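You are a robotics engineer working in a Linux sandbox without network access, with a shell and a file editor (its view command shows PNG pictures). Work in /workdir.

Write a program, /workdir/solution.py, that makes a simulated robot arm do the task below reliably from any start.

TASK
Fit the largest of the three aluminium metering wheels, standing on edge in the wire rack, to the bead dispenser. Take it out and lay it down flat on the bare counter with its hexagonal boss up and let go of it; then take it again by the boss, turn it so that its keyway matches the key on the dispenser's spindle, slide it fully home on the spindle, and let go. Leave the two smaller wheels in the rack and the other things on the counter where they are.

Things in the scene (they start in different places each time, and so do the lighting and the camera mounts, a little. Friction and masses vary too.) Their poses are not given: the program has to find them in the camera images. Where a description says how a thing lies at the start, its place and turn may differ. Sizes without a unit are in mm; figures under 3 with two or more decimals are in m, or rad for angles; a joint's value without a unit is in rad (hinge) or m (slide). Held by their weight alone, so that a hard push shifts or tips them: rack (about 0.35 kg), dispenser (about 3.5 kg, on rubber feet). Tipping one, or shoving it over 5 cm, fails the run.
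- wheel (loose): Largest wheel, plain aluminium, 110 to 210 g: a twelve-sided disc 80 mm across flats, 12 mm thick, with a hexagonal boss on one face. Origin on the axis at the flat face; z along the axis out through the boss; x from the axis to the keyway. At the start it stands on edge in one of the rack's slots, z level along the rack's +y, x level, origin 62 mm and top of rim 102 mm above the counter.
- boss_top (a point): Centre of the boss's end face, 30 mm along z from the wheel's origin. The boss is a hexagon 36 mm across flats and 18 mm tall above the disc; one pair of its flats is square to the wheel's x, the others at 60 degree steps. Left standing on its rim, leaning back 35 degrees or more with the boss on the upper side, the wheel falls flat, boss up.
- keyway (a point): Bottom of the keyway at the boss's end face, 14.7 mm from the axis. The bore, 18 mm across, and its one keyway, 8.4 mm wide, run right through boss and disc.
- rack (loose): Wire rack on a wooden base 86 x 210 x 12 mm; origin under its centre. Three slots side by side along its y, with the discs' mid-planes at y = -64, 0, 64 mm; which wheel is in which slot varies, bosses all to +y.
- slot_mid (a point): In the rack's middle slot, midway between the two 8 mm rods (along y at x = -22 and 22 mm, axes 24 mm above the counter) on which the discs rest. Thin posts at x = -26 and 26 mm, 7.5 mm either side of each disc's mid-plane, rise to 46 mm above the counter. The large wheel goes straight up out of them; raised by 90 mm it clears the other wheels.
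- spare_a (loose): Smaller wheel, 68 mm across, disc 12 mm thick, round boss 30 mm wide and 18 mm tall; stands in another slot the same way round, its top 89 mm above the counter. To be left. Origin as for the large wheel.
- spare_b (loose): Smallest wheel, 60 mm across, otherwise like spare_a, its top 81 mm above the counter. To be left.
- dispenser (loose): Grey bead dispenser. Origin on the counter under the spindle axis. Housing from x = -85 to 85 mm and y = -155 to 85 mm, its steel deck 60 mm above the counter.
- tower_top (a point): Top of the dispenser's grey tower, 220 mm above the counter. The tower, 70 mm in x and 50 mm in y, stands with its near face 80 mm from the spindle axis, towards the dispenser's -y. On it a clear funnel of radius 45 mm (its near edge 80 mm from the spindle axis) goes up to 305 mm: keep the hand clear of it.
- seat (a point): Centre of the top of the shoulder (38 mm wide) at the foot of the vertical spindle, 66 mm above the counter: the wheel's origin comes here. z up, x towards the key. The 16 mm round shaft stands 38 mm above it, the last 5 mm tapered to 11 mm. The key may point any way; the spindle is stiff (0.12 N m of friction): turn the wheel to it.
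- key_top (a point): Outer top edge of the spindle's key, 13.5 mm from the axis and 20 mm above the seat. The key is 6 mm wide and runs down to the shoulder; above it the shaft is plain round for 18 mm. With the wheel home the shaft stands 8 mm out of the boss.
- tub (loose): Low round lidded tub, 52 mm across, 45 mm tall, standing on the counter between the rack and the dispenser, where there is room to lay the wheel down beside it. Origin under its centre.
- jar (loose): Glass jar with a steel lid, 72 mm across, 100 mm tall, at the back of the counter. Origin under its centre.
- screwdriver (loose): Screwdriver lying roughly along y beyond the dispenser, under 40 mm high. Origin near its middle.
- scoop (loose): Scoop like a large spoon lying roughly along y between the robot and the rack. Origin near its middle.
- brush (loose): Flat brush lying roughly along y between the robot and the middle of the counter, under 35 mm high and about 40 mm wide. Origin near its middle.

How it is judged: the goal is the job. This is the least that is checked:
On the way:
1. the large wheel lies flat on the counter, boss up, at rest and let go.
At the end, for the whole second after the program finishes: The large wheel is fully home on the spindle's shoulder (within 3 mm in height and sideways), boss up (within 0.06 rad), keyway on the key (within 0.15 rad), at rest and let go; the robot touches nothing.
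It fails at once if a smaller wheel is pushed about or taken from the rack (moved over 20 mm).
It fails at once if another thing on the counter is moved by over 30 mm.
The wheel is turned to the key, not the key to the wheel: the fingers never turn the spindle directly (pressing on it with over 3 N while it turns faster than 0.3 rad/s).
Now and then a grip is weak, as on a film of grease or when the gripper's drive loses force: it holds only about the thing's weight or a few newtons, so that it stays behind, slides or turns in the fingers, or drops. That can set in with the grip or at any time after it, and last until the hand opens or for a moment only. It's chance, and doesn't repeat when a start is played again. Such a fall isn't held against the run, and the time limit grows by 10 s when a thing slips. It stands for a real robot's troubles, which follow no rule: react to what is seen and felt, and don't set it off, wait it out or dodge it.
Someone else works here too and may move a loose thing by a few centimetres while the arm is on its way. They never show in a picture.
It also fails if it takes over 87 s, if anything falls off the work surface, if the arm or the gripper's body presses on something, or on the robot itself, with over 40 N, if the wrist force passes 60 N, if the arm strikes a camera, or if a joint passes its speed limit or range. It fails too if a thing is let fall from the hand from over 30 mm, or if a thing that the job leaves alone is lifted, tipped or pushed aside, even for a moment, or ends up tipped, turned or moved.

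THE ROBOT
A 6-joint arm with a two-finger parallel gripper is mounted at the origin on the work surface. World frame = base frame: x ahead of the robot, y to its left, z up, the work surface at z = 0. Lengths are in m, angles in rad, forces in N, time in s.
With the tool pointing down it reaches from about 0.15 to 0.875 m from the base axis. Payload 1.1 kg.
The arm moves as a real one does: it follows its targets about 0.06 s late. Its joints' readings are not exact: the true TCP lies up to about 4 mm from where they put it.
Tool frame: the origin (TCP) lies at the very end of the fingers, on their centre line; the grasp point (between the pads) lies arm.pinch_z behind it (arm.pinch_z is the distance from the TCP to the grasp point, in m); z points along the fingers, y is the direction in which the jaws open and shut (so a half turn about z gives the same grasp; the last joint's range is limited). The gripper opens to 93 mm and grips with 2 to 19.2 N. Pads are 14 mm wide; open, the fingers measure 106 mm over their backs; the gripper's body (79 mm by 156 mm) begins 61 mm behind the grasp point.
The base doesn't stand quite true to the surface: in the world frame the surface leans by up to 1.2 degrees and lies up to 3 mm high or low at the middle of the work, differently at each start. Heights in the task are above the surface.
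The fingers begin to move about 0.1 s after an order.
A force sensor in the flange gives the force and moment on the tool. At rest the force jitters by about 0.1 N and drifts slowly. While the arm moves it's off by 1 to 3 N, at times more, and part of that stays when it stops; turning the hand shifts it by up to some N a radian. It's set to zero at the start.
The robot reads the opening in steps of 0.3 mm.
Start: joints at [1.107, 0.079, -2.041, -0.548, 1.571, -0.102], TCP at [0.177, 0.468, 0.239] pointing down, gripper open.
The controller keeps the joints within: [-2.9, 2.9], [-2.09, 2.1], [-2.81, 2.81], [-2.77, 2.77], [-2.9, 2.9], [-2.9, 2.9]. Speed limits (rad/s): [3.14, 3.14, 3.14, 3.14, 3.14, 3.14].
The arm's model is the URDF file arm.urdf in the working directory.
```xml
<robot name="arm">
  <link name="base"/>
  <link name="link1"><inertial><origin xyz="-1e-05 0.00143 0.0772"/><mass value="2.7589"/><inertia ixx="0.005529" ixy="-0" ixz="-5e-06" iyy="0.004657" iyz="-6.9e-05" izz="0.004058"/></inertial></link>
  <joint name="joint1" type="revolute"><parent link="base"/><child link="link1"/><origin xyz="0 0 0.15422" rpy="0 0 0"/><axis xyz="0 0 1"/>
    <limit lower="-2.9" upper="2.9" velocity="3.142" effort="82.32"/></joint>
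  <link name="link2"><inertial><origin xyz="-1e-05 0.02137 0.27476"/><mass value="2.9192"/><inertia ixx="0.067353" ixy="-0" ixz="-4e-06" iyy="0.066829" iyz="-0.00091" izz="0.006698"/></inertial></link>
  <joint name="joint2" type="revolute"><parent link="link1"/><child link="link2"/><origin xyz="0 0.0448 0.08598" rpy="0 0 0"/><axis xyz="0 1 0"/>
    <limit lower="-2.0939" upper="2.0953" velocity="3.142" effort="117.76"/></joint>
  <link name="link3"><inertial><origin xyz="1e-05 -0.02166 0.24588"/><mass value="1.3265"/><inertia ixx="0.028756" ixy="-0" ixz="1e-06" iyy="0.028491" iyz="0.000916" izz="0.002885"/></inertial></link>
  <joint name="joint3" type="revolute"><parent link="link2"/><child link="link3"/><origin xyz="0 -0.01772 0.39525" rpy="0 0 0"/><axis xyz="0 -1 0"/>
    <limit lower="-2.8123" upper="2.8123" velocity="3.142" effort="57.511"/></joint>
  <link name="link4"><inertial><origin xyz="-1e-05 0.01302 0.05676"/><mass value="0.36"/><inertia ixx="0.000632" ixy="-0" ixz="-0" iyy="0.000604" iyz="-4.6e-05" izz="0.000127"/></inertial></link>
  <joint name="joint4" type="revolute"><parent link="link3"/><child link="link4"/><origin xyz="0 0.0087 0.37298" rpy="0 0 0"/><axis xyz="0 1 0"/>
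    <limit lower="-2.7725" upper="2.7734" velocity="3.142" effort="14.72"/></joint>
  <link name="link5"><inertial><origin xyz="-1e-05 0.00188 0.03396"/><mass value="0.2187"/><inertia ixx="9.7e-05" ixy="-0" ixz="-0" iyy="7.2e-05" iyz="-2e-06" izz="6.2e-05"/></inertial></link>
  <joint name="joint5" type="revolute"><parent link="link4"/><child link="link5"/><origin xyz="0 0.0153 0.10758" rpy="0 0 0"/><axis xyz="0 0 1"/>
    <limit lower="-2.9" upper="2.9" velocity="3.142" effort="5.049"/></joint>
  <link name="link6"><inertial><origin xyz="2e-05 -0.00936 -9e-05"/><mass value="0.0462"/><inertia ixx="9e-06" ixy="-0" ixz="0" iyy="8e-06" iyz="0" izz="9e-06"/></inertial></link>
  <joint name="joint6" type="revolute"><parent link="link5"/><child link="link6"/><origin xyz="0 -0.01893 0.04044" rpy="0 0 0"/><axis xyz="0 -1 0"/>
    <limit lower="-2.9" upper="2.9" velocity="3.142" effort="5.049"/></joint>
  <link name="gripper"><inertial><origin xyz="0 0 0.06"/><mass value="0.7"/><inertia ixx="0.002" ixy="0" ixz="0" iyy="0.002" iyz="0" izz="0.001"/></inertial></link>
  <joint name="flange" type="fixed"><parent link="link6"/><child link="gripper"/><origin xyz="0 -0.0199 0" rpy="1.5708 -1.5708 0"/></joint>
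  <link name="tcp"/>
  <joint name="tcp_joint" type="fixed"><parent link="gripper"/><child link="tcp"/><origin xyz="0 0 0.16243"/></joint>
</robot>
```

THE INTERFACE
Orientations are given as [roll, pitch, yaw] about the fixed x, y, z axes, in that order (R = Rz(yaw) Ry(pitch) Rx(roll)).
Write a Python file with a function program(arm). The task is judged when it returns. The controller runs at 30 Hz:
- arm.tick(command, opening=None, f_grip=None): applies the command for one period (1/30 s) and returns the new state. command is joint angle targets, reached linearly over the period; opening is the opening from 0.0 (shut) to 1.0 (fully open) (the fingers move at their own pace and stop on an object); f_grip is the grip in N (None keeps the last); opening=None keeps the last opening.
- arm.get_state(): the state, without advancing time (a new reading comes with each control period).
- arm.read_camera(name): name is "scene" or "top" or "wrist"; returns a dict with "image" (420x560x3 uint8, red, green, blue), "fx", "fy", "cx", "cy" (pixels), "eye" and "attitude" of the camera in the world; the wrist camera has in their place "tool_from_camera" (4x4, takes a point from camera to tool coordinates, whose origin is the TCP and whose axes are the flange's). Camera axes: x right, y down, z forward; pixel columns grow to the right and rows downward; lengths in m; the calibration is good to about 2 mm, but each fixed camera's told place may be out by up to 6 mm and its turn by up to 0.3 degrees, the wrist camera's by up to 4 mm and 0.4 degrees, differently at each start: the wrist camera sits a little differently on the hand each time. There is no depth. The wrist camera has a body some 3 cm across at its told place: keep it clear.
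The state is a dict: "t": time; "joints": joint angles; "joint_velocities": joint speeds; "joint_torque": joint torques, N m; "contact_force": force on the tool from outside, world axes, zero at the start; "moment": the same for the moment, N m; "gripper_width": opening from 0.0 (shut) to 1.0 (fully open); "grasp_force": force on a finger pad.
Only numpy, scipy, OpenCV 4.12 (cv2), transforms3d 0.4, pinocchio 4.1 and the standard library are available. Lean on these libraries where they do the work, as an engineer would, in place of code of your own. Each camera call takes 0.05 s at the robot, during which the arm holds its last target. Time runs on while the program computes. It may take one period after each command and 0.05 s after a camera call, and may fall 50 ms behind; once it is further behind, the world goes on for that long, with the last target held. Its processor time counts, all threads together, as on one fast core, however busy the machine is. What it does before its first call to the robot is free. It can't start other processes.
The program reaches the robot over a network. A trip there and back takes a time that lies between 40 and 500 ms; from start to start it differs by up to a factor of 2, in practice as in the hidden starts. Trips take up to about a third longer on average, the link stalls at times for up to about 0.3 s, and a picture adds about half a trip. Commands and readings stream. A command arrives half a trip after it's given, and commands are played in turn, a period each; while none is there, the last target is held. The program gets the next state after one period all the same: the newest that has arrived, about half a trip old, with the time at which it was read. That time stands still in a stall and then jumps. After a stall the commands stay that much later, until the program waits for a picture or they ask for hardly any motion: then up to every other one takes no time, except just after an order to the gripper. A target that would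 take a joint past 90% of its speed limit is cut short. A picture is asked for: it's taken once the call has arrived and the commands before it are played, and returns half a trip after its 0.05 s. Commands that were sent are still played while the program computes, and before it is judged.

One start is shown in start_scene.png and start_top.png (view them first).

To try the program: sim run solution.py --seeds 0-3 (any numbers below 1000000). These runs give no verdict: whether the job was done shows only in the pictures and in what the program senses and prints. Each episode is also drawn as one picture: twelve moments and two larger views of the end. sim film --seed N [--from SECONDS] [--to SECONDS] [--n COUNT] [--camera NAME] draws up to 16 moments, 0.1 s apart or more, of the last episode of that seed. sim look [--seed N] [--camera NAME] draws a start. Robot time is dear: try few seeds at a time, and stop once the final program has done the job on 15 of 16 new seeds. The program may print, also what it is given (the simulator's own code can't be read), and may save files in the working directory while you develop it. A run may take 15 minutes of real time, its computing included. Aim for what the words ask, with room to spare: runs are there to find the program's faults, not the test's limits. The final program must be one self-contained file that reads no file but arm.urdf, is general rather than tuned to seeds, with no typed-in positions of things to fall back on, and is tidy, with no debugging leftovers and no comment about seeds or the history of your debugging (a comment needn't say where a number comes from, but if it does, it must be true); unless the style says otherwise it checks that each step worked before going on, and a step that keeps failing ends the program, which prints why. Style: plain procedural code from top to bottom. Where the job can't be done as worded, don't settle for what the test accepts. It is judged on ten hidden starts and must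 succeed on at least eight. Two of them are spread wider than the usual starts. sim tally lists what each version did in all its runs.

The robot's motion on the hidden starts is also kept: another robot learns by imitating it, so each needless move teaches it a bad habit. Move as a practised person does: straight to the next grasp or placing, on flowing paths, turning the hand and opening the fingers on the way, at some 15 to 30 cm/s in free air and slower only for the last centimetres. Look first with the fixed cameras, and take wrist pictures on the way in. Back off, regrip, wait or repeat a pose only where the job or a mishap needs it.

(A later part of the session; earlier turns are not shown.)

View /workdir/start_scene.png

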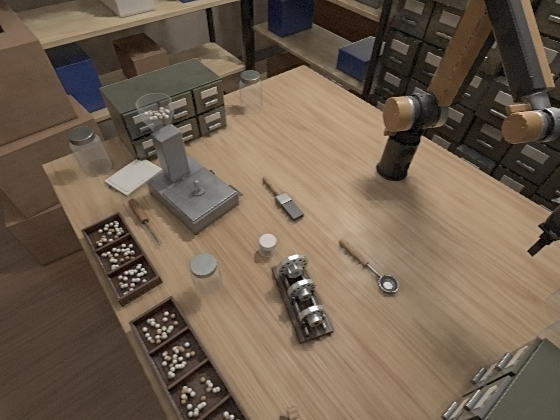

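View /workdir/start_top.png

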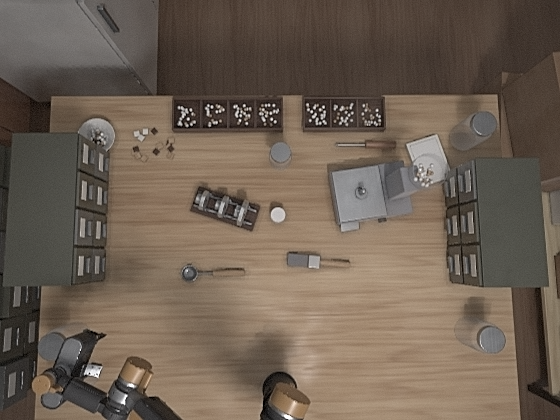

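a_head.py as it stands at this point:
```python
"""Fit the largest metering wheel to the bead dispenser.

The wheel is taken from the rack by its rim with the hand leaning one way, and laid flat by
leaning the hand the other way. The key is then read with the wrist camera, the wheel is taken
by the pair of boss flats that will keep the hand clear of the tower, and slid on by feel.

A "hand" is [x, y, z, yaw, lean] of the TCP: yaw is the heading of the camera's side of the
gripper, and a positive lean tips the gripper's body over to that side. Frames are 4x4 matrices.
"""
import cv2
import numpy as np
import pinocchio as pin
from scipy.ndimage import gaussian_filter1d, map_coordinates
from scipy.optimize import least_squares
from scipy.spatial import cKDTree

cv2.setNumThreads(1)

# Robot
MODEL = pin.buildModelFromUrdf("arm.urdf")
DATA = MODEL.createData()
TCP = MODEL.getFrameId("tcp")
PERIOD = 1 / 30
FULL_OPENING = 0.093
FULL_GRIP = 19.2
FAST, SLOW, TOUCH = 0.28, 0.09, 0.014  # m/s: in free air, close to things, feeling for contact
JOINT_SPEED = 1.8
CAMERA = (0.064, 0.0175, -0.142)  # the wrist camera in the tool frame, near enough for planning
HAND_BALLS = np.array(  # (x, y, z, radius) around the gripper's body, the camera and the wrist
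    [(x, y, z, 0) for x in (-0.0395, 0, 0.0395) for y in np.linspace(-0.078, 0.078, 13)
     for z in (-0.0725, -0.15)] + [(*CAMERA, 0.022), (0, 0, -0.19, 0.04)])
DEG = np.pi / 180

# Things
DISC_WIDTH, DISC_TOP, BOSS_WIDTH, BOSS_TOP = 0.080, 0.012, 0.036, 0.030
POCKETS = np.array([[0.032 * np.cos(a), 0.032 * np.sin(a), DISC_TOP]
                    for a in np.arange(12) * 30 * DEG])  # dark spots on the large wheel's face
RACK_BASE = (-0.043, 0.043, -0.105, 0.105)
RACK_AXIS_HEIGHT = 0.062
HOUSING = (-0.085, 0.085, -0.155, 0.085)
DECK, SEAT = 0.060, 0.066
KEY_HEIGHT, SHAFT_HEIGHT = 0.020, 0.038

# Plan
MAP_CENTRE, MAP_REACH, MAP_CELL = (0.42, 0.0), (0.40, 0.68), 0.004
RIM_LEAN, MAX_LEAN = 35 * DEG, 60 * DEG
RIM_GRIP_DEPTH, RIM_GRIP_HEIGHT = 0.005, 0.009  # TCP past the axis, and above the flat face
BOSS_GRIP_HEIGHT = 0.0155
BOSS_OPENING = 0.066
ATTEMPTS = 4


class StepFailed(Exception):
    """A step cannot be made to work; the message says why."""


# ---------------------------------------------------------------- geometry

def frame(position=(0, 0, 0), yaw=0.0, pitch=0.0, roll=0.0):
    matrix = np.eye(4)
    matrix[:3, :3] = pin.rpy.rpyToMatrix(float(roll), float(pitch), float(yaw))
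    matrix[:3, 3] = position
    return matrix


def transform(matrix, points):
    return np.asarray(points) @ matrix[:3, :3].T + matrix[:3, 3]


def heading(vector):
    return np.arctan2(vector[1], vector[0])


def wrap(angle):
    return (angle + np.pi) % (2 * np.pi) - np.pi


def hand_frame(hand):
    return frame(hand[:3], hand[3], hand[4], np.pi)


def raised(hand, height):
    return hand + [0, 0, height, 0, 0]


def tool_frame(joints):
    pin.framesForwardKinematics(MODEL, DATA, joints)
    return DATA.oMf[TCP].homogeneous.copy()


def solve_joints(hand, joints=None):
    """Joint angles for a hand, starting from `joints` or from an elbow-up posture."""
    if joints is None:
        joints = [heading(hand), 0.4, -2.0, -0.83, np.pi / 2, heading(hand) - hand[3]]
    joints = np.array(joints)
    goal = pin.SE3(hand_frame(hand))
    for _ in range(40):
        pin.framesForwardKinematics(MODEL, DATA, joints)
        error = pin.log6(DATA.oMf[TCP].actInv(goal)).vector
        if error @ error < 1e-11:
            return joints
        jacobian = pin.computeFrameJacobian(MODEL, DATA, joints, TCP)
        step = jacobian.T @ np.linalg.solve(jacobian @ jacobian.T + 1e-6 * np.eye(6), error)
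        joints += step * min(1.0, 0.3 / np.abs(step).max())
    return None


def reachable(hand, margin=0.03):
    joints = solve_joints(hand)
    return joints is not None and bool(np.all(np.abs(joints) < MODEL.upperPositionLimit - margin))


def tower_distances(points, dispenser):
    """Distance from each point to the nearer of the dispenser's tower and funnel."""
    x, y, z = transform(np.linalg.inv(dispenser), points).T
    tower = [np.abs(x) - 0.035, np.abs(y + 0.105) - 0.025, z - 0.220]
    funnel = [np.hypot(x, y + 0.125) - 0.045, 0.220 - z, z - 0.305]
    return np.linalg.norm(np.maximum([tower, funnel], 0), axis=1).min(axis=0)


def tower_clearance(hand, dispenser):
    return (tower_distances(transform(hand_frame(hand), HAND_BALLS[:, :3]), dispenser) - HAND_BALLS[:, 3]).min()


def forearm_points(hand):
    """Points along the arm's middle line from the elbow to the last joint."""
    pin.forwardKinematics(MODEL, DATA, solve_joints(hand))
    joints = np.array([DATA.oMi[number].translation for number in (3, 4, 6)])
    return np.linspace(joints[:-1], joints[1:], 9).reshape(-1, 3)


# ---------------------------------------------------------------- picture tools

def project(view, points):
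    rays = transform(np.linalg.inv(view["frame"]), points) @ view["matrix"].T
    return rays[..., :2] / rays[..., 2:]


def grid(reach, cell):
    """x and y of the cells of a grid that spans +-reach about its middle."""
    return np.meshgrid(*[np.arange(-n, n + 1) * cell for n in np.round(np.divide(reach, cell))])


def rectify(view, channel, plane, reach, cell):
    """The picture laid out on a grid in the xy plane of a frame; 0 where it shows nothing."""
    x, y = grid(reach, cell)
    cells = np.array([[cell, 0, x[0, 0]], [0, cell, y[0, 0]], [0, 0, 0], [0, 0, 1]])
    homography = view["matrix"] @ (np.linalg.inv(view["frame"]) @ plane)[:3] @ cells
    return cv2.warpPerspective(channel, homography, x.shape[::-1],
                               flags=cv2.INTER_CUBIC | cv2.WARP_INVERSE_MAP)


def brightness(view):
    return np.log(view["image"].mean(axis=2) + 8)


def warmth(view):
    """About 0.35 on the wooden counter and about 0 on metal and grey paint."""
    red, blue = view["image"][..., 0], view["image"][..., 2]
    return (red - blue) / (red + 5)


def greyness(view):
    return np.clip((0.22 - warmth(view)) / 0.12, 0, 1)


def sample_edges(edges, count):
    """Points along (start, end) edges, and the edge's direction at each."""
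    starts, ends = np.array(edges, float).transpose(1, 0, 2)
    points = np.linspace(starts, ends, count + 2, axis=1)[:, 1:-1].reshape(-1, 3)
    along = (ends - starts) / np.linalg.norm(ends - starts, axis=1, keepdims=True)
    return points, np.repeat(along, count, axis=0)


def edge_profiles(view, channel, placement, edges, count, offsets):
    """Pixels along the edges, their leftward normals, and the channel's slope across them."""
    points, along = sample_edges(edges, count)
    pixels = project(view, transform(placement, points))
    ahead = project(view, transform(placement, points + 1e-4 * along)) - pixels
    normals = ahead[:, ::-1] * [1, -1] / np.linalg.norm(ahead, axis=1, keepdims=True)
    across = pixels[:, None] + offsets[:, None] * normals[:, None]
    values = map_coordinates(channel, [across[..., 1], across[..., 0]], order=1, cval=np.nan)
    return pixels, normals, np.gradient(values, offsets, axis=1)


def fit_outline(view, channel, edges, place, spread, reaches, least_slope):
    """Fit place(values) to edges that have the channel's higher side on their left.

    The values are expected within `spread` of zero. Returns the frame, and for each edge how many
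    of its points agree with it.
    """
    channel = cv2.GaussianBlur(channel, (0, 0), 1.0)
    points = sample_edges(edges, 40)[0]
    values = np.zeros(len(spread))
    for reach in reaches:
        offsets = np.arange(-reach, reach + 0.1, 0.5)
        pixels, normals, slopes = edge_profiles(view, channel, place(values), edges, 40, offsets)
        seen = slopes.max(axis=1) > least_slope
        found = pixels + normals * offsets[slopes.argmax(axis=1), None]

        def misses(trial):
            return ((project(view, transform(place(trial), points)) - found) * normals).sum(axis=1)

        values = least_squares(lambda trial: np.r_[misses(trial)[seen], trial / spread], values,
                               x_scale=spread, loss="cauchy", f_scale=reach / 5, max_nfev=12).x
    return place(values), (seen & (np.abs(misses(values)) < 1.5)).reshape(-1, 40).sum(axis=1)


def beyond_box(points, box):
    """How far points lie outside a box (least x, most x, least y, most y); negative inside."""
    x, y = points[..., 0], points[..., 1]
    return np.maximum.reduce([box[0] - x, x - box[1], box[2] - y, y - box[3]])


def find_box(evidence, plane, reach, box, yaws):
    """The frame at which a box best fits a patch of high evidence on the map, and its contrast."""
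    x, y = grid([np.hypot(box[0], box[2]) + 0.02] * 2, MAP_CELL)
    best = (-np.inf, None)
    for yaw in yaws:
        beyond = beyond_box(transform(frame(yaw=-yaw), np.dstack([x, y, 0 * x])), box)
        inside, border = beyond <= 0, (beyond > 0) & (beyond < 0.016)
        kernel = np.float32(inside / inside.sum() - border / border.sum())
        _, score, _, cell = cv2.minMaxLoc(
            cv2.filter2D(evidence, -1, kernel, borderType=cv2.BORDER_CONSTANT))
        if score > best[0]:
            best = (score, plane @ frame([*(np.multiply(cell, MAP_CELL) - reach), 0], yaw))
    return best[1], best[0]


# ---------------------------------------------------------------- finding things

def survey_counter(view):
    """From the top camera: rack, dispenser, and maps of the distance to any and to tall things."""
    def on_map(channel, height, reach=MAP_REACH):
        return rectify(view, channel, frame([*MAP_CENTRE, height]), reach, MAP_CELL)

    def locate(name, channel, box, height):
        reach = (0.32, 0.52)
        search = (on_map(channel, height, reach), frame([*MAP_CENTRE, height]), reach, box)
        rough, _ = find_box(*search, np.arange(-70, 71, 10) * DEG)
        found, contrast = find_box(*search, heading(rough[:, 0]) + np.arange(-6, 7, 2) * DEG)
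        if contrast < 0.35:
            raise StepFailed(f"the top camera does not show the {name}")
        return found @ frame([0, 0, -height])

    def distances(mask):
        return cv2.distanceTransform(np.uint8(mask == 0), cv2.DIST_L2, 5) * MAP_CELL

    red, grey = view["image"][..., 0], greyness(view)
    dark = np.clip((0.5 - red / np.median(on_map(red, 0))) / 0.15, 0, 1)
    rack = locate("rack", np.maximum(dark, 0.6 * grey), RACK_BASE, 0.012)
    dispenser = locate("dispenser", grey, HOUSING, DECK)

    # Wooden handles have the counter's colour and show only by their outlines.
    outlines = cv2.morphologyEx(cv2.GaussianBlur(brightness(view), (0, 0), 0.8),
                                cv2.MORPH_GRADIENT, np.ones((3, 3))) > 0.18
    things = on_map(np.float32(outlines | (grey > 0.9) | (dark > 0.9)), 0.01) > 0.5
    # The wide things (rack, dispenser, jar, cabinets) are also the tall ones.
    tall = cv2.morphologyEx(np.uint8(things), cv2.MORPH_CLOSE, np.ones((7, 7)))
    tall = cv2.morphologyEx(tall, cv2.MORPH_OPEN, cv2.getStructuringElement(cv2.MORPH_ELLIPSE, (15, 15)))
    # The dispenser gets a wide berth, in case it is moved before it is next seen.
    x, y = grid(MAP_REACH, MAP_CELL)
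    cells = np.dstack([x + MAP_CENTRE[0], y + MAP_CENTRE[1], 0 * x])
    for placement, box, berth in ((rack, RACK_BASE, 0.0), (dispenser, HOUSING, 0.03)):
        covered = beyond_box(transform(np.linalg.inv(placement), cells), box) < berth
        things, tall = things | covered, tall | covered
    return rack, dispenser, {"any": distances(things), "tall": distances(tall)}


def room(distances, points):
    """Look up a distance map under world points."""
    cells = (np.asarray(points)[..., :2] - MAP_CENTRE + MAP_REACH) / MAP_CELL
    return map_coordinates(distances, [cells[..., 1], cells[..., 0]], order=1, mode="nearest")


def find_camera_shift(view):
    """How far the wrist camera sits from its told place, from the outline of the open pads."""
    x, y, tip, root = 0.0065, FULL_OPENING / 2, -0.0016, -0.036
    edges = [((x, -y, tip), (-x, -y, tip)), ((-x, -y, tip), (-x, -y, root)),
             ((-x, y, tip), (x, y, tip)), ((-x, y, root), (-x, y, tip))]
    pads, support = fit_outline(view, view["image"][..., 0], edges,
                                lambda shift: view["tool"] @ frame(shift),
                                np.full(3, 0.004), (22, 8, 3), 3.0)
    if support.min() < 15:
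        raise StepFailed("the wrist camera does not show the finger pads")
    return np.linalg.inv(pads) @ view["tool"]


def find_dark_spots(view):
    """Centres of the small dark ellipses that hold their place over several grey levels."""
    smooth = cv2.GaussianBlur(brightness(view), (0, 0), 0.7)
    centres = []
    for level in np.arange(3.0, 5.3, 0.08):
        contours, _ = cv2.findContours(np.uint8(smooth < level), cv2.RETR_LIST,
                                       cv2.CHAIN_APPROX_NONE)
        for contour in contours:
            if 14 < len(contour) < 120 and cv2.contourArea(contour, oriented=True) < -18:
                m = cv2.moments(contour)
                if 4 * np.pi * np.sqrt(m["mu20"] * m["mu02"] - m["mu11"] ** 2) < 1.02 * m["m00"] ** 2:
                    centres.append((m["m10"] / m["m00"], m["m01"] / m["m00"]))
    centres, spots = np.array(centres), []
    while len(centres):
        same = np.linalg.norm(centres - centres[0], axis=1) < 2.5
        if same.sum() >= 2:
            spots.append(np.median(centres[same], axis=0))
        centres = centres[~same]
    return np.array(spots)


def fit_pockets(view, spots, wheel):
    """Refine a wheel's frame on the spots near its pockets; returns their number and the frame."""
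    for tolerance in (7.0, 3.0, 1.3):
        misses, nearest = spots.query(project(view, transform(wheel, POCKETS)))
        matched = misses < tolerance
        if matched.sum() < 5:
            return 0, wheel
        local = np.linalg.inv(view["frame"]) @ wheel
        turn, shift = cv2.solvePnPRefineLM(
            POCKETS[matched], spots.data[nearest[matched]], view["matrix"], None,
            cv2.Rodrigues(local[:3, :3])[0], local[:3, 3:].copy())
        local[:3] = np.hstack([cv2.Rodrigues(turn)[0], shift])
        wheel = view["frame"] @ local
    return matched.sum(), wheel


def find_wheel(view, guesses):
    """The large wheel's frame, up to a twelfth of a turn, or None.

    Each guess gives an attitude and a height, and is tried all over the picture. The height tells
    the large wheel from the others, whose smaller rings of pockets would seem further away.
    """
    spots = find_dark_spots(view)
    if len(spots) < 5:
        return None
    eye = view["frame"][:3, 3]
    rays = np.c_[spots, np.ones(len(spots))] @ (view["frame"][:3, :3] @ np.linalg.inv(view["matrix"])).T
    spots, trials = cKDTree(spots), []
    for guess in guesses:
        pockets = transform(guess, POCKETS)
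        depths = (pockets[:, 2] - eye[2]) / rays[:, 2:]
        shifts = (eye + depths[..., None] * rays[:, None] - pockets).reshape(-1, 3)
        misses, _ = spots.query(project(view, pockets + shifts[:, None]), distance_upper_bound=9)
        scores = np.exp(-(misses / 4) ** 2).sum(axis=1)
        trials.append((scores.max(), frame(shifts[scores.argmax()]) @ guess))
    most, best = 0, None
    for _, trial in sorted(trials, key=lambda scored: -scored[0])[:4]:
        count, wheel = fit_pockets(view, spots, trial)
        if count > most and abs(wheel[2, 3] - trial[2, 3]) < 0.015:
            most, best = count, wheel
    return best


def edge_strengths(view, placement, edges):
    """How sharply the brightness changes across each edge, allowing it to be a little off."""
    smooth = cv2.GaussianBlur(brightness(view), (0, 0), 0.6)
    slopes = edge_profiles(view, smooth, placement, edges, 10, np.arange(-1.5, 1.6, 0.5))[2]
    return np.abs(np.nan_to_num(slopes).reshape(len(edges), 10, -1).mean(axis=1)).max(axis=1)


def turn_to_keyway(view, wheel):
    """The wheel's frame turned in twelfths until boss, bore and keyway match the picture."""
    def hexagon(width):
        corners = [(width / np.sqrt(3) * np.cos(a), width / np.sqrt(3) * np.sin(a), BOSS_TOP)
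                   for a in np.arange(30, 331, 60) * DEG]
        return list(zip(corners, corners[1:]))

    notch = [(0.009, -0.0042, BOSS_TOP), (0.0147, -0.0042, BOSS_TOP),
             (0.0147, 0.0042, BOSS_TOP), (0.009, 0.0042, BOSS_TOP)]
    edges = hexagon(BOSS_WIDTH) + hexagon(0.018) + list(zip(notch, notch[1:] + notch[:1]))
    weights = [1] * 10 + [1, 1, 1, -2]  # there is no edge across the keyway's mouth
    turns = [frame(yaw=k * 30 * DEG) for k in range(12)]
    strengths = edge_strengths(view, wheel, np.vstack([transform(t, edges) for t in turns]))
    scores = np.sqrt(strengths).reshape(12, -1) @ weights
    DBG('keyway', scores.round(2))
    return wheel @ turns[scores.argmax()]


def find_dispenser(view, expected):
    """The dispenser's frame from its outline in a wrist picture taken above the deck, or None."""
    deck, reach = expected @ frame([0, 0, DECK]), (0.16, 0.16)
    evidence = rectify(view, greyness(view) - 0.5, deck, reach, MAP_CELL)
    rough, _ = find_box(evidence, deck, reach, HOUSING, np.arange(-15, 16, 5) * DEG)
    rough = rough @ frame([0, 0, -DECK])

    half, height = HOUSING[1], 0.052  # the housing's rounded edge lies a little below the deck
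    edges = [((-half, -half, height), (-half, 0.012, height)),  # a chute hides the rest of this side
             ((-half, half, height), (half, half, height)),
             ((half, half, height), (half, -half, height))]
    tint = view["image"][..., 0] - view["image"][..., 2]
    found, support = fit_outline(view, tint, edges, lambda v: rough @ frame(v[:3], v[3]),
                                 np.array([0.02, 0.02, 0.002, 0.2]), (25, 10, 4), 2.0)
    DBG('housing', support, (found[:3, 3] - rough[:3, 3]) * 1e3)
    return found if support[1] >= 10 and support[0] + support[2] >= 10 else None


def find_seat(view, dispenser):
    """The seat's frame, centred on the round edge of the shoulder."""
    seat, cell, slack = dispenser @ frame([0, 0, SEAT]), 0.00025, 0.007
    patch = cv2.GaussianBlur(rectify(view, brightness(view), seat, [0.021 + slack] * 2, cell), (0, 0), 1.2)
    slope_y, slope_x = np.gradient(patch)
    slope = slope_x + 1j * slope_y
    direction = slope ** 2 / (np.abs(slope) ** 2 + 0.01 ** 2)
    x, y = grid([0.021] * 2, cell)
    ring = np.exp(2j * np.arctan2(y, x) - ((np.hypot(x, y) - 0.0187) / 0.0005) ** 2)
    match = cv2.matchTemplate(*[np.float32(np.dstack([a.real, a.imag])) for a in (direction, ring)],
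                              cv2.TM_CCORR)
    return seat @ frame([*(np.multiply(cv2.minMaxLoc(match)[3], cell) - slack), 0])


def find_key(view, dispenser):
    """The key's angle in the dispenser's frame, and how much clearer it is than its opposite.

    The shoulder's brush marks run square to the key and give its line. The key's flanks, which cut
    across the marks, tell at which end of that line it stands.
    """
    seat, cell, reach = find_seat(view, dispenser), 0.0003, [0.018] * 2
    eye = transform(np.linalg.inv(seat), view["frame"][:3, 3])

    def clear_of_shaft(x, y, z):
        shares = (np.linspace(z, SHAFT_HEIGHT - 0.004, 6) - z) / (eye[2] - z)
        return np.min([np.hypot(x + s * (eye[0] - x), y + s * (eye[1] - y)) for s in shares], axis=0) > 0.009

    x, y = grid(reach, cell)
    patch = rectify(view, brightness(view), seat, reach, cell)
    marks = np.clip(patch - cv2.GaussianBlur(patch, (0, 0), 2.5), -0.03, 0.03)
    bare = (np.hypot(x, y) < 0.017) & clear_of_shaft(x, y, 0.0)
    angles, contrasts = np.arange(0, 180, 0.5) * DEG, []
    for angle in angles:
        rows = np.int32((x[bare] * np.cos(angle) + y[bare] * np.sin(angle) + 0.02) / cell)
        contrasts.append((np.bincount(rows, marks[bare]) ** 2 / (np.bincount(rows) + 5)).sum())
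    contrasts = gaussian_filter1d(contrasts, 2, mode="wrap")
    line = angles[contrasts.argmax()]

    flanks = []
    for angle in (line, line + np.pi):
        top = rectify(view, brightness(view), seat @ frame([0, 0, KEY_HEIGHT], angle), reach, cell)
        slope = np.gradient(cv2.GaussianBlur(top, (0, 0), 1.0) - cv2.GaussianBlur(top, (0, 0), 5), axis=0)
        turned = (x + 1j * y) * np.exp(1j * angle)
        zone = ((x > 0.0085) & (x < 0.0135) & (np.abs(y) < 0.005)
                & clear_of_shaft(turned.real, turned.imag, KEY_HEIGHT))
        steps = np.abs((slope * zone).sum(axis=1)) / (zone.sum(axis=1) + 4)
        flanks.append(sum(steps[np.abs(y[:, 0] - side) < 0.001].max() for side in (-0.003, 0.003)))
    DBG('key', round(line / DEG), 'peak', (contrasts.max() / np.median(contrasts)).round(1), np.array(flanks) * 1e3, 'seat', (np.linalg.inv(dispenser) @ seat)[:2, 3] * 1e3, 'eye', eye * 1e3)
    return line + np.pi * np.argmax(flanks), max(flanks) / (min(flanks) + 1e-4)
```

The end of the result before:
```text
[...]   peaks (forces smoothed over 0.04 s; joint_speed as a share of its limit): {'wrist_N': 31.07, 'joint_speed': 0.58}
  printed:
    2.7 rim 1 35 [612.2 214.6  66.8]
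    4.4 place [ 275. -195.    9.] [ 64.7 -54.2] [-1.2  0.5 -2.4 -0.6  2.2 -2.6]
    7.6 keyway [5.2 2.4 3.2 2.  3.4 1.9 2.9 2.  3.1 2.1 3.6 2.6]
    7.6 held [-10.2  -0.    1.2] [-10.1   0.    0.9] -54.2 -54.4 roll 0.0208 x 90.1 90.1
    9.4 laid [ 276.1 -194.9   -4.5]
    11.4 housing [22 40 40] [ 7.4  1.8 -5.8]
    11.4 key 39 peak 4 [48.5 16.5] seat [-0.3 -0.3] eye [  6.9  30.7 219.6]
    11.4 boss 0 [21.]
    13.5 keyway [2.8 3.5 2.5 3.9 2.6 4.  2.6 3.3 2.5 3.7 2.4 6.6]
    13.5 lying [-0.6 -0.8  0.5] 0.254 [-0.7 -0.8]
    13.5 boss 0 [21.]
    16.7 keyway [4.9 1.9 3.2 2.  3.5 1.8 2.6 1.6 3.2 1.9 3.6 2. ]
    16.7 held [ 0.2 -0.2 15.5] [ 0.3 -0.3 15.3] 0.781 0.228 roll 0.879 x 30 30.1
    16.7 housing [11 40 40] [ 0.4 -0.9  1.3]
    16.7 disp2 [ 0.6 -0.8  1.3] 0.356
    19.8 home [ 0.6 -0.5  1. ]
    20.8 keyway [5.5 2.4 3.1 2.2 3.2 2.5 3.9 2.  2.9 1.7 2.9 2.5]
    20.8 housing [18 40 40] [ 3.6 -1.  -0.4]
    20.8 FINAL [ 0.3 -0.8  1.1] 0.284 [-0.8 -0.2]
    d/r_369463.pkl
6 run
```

```bash
cd /workdir; cat > pl.py <<'E'
import sys,pickle,cv2,numpy as np,solution as S
rows=[]
for f in sys.argv[1:]:
    L=pickle.load(open('d/r_%s.pkl'%f,'rb'));T=[s for s,h in L['ticks']];t=np.array([s['t'] for s in T]);im=np.full((260,1800,3),255,np.uint8);k=1790/max(24,t[-1])
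    for x in range(0,int(t[-1])+1):cv2.line(im,(int(x*k),0),(int(x*k),260),(230,)*3);cv2.putText(im,str(x),(int(x*k),255),0,.4,0)
    F=np.array([s['contact_force'] for s in T])
    for y,c in((F[:,0]*5,(0,0,255)),(F[:,1]*5,(0,170,0)),(F[:,2]*5,(255,0,0)),([s['grasp_force']*5 for s in T],(0,170,220)),([s['gripper_width']*186 for s in T],(200,0,200)),([S.tool_frame(s['joints'])[2,3]*800 for s in T],(0,0,0))):
        cv2.polylines(im,[np.int32(np.c_[t*k,200-np.array(y)])],False,c)
    cv2.putText(im,f,(5,40),0,.6,0);rows.append(im)
cv2.imwrite('d/m2.png',np.vstack(rows))
E
python3 pl.py 391542 383259 401129 395140 440312 369463
cat > t3.py <<'E'
import pickle,glob,sys,os
exec(open('a_head.py').read())
np.set_printoptions(precision=1,suppress=True,linewidth=200)
M=[]
DBG=lambda *a:M.append(a)
T=[]
for f in sorted(glob.glob('d/r_*'),key=os.path.getmtime):
    L=pickle.load(open(f,'rb'))
    for v in L['views']: v['image']=np.float32(v['image'])
    d=survey_counter(L['views'][0])[1]
    for v in L['views']:
        if v['who']=='read_key':
            d=find_dispenser(v,d);a,c=find_key(v,d);print(len(T),f,round(a/DEG),round(c,1),*M[-1])
            im=rectify(v,brightness(v),find_seat(v,d)@frame([0,0,.02],a),[.024]*2,.00016);im=cv2.cvtColor(np.uint8(np.clip((im-cv2.GaussianBlur(im,(0,0),25))*350+128,0,255)),8)
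            for yy in(131,169):cv2.circle(im,(234,yy),2,(0,255,0),-1)
            T.append(cv2.putText(im,'%d: %.1f'%(len(T),c),(3,18),0,.6,(0,255,255)))
T=T[-30:]
while len(T)%6:T.append(T[0]*0)
cv2.imwrite('d/m.png',np.vstack([np.hstack(T[i:i+6]) for i in range(0,len(T),6)]))
E
python3 t3.py
```

View /workdir/d/m2.png

View /workdir/d/m.png

```text
0 d/r_406284.pkl 355 8.3 key 176 peak 1.4 [ 5.  42.7] seat [-0.3  2.3] eye [ -2.8  37.6 214.7]
1 d/r_391542.pkl 4 22.7 key 4 peak 10.0 [133.7   5.8] seat [-1.   1.3] eye [ -4.2  43.  215.9]
2 d/r_395140.pkl 282 2.8 key 102 peak 2.2 [ 9.3 26.5] seat [-1.  1.] eye [ -0.7  35.1 216.2]
3 d/r_383259.pkl 163 2.9 key 163 peak 7.9 [30.2 10.1] seat [-1.  -0.3] eye [ 27.5  14.9 220.1]
4 d/r_401129.pkl 88 1.3 key 88 peak 2.0 [9.5 7.2] seat [0.5 1. ] eye [ -2.3  33.2 218.4]
5 d/r_401129.pkl 152 17.1 key 152 peak 2.0 [78.8  4.5] seat [ 1.3 -0.5] eye [ 28.1  27.3 215.6]
6 d/r_369463.pkl 39 2.9 key 39 peak 4.0 [48.5 16.5] seat [-0.3 -0.3] eye [  6.9  30.7 219.6]
7 d/r_440312.pkl 229 2.2 key 50 peak 3.1 [10.9 24.5] seat [ 0.5 -0.8] eye [  5.5  31.7 212.7]
```

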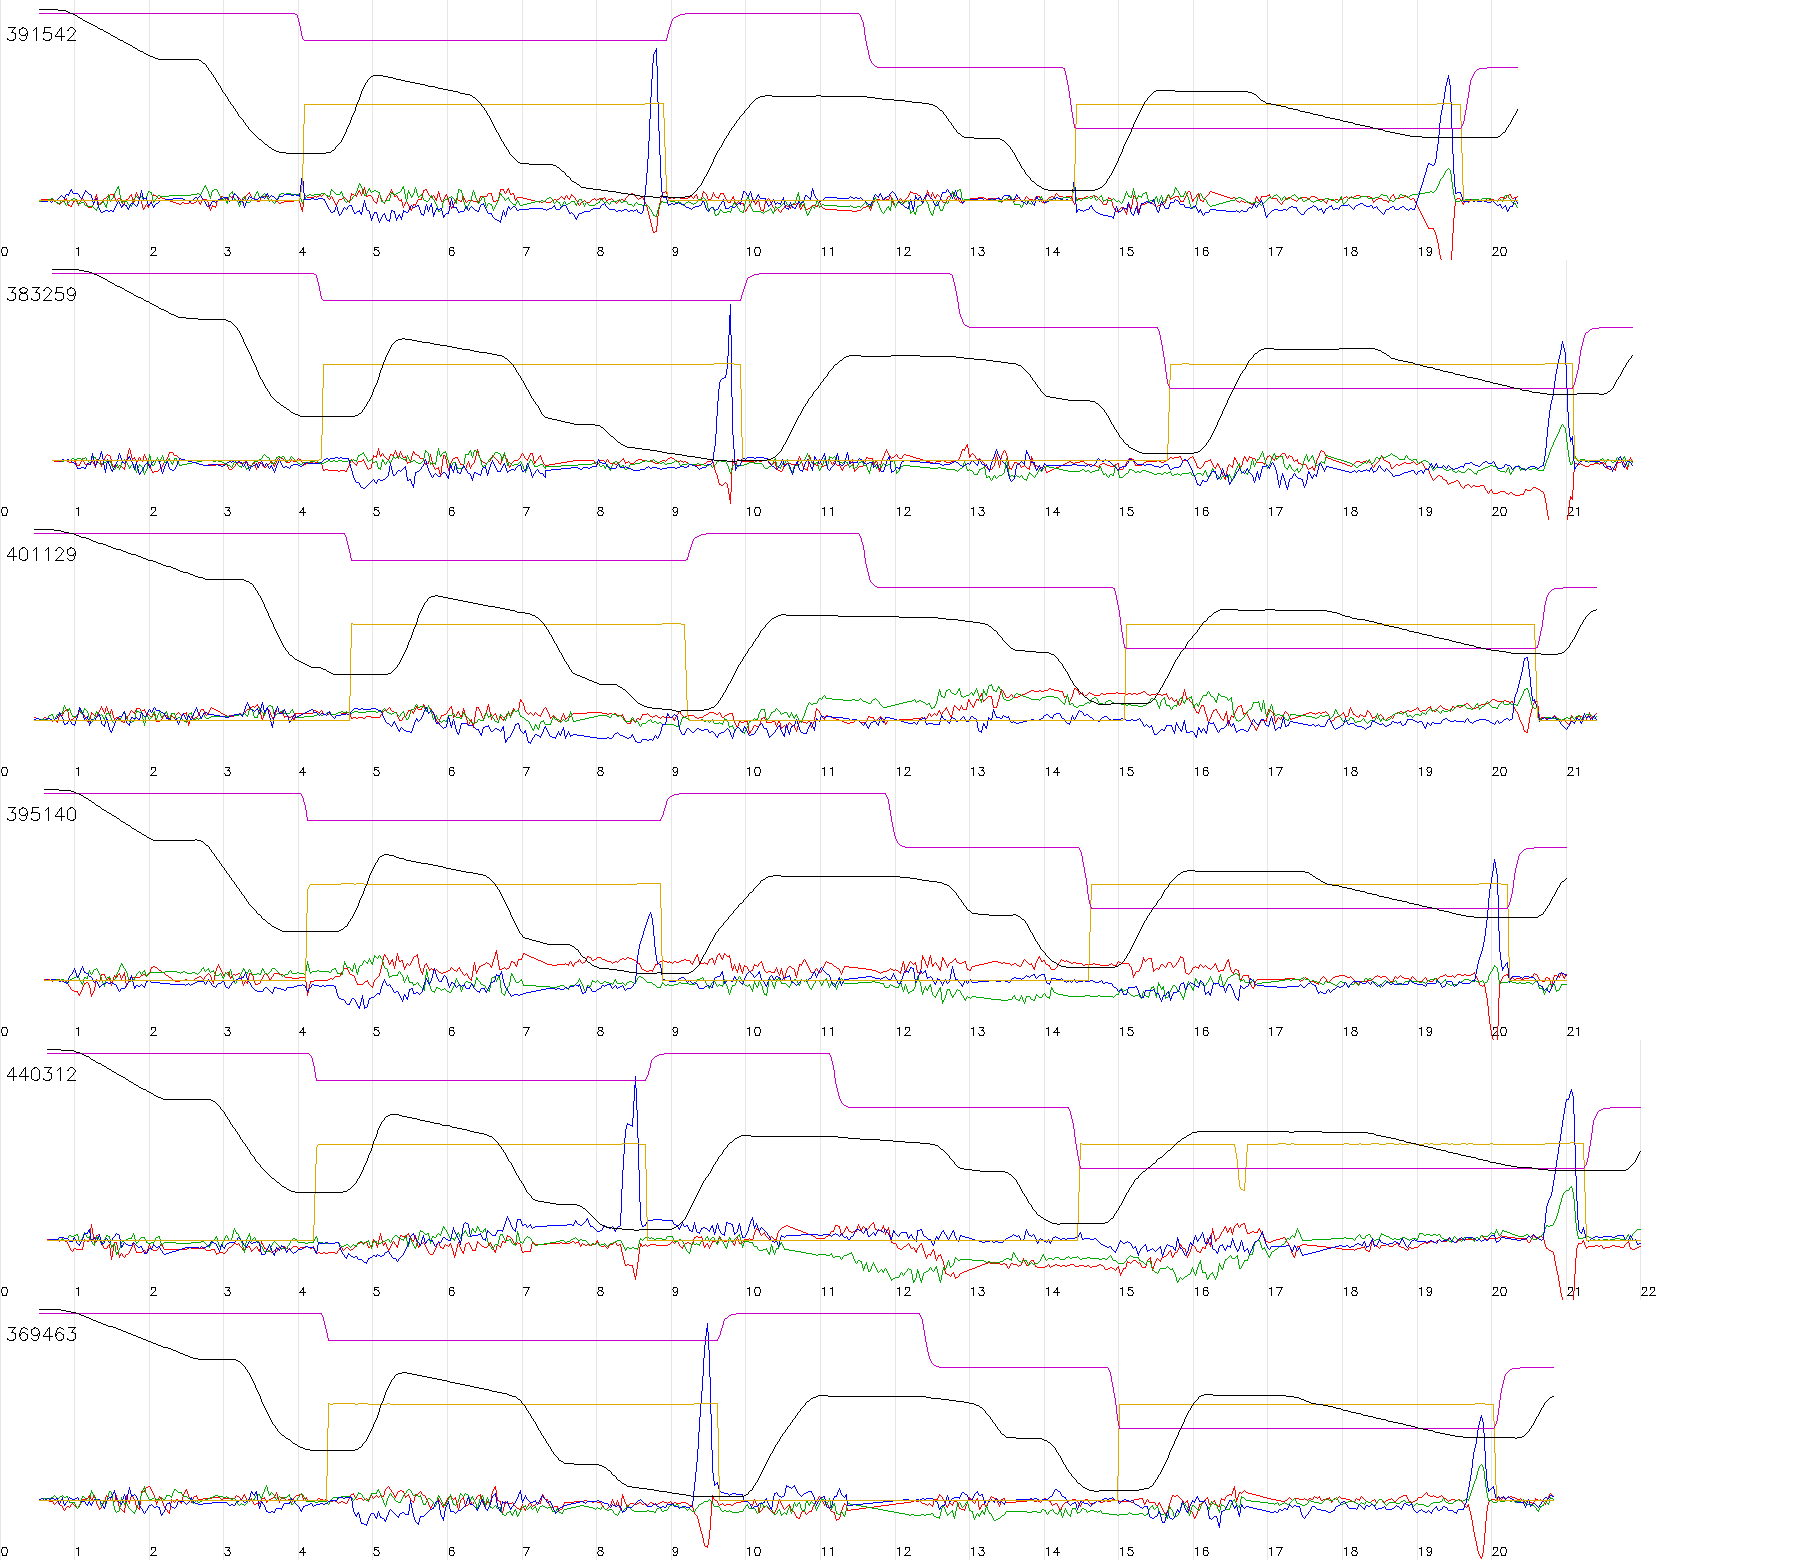

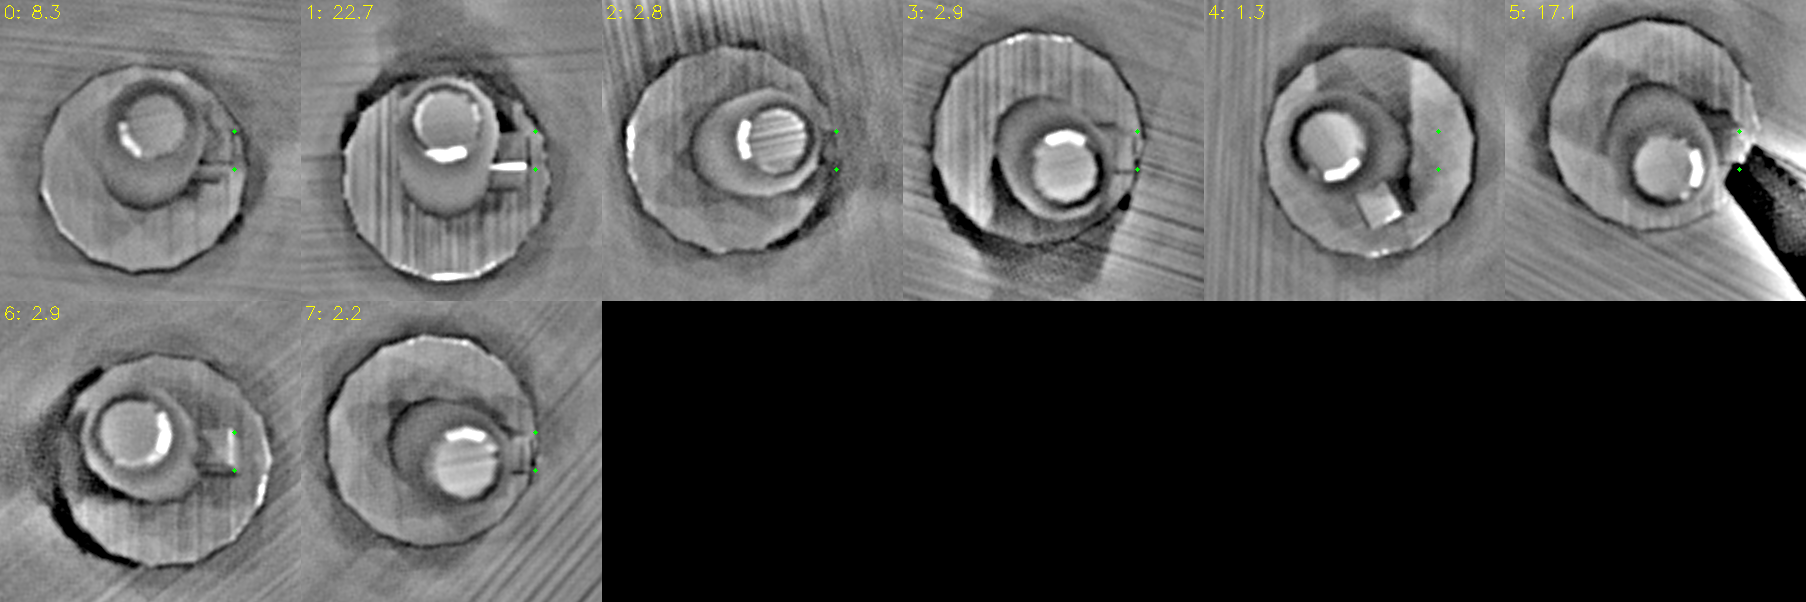

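```bash
cd /workdir; python3 - <<'E'
s=open('a_head.py').read()
s=s[:s.index("def find_key(")]+'''def score_key(view, dispenser):
    """For each whole degree in the dispenser's frame, the evidence that the key points that way.

    The outline of the key's top counts, and so do the shoulder's brush marks, which run square to it.
    """
    seat, cell, reach = find_seat(view, dispenser), 0.0003, 0.018
    eye = transform(np.linalg.inv(seat), view["frame"][:3, 3])
    turns = np.exp(1j * np.arange(360) * DEG)  # points of the plane are complex numbers here

    def clear_of_shaft(points, z):
        shares = (np.linspace(z, SHAFT_HEIGHT - 0.005, 5) - z) / (eye[2] - z)
        return np.min([np.abs(points + s * (complex(*eye[:2]) - points)) for s in shares], axis=0) > 0.009

    def detail(z, fine, coarse):
        patch = rectify(view, brightness(view), seat @ frame([0, 0, z]), [reach] * 2, cell)
        return cv2.GaussianBlur(patch, (0, 0), fine) - cv2.GaussianBlur(patch, (0, 0), coarse)

    x, y = grid([reach] * 2, cell)
    bare = (np.hypot(x, y) < 0.017) & clear_of_shaft(x + 1j * y, 0.0)
    points, marks = (x + 1j * y)[bare], detail(0.0, 0.3, 1.6)
    marks = (marks / np.sqrt(cv2.GaussianBlur(marks ** 2, (0, 0), 3) + 1e-6))[bare]
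    brushing = []
    for turn in turns[:180]:
        rows = np.int32(((points / turn).real + reach) / cell)
        brushing.append((np.bincount(rows, marks) ** 2 / (np.bincount(rows) + 5)).sum())
    brushing = np.log(np.tile(brushing, 2))

    slope_y, slope_x = np.gradient(detail(KEY_HEIGHT, 0.9, 5))
    outline = 0
    for start, end in ((0.0085 - 0.003j, 0.013 - 0.003j), (0.0085 + 0.003j, 0.013 + 0.003j),
                       (0.0135 - 0.0025j, 0.0135 + 0.0025j)):
        normal = 1j * (end - start) / abs(end - start)
        band = np.linspace(start, end, 10) + normal * np.linspace(-0.0006, 0.0006, 5)[:, None]
        points = band * turns[:, None, None]
        cells = [(points.imag + reach) / cell, (points.real + reach) / cell]
        slopes = map_coordinates(slope_x + 1j * slope_y, cells, order=1) / (normal * turns[:, None, None])
        seen = clear_of_shaft(points, KEY_HEIGHT)
        steps = np.abs((slopes.real * seen).sum(axis=2)) - 0.5 * np.abs(slopes.imag * seen).sum(axis=2)
        outline += np.log(np.clip((steps / (seen.sum(axis=2) + 2)).max(axis=1), 0, 0.03) + 0.003)
    DBG('parts', brushing.argmax(), brushing.max() - np.median(brushing), outline.argmax(), outline.max() - np.median(outline), 'eye', eye * 1e3)
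    return gaussian_filter1d(outline + 3 * brushing, 1.0, mode="wrap")


def best_angle(scores):
    """The angle with the top score, and its lead over the best clearly different one."""
    top = scores.argmax()
    return top * DEG, scores[top] - np.roll(scores, -top)[12:-11].max()

'''
s=s.replace("0.052  #","0.051  #").replace("0.28, 0.09, 0.014","0.28, 0.09, 0.009").replace("BOSS_GRIP_HEIGHT = 0.0155","BOSS_GRIP_HEIGHT = 0.0145")
open('a_head.py','w').write(s)
s=open('t3.py').read()
s=s.replace("a,c=find_key(v,d)","a,c=best_angle(score_key(v,d))")
s=s.replace("for f in sorted(glob.glob('d/r_*'),key=os.path.getmtime):\n    L=pickle.load(open(f,'rb'))","for f in sorted(glob.glob('d/[cqr]_*'),key=os.path.getmtime):\n    L=pickle.load(open(f,'rb'))\n    if 'views' not in L: L={'views':[dict(image=L[n]['image'],matrix=L[n]['K'],frame=L[n]['T'],who='' if n=='top' else 'read_key') for n in ('top','key','near') if n in L]}")
open('t3.py','w').write(s)
E
python3 t3.py
```

```text
0 d/q_402658.pkl 232 3.0 parts 51 2.2133706552449945 232 3.66984687437815 eye [  3.3  56.3 248.8]
1 d/q_391542.pkl 4 1.6 parts 4 2.8995692074660546 22 3.774933665080784 eye [-12.2  65.1 253.5]
2 d/q_383259.pkl 162 3.6 parts 162 2.2786360797411493 159 3.764377733007798 eye [ 21.6  34.4 253. ]
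3 d/q_406284.pkl 356 3.6 parts 175 1.2324860677395018 357 3.8211184174501724 eye [ -6.6  64.  251.1]
4 d/c_383661.pkl 44 3.1 parts 43 1.5527113573750508 41 3.302927006978777 eye [-15.8   6.7 213.8]
5 d/c_403529.pkl 219 4.7 parts 39 2.6952144989788627 212 5.112623835917104 eye [  6.   29.1 217.9]
6 d/c_417000.pkl 347 2.6 parts 167 2.6848565726464626 262 3.6733243174296817 eye [ -6.3  30.3 213.5]
7 d/c_401550.pkl 40 3.3 parts 40 2.9980489541720763 137 3.7495520214062186 eye [ 27.5   5.2 209.6]
8 d/r_406284.pkl 355 3.3 parts 175 1.0319978251785011 351 3.2417673571698735 eye [ -3.   37.6 214.7]
9 d/r_391542.pkl 4 4.2 parts 4 2.9284376760795654 5 3.348835600121941 eye [ -4.4  43.1 215.9]
10 d/r_395140.pkl 281 2.1 parts 101 1.256960837909726 277 2.9867188592544327 eye [ -0.8  35.2 216.2]
11 d/r_383259.pkl 163 2.9 parts 163 2.7637323467121266 195 3.7983645627577687 eye [ 27.2  14.9 219.1]
12 d/r_401129.pkl 152 3.7 parts 152 0.6504814964176022 150 4.94362740190209 eye [ -2.5  33.2 218.4]
13 d/r_401129.pkl 153 1.8 parts 153 1.3866761669813918 205 4.021015047151629 eye [ 28.9  26.9 232. ]
14 d/r_369463.pkl 38 4.0 parts 39 1.8876345097269862 37 4.20337111696484 eye [  6.9  30.4 218.5]
15 d/r_440312.pkl 230 3.1 parts 50 1.3610263904457023 232 3.497592409926977 eye [  5.5  31.4 211.7]
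```

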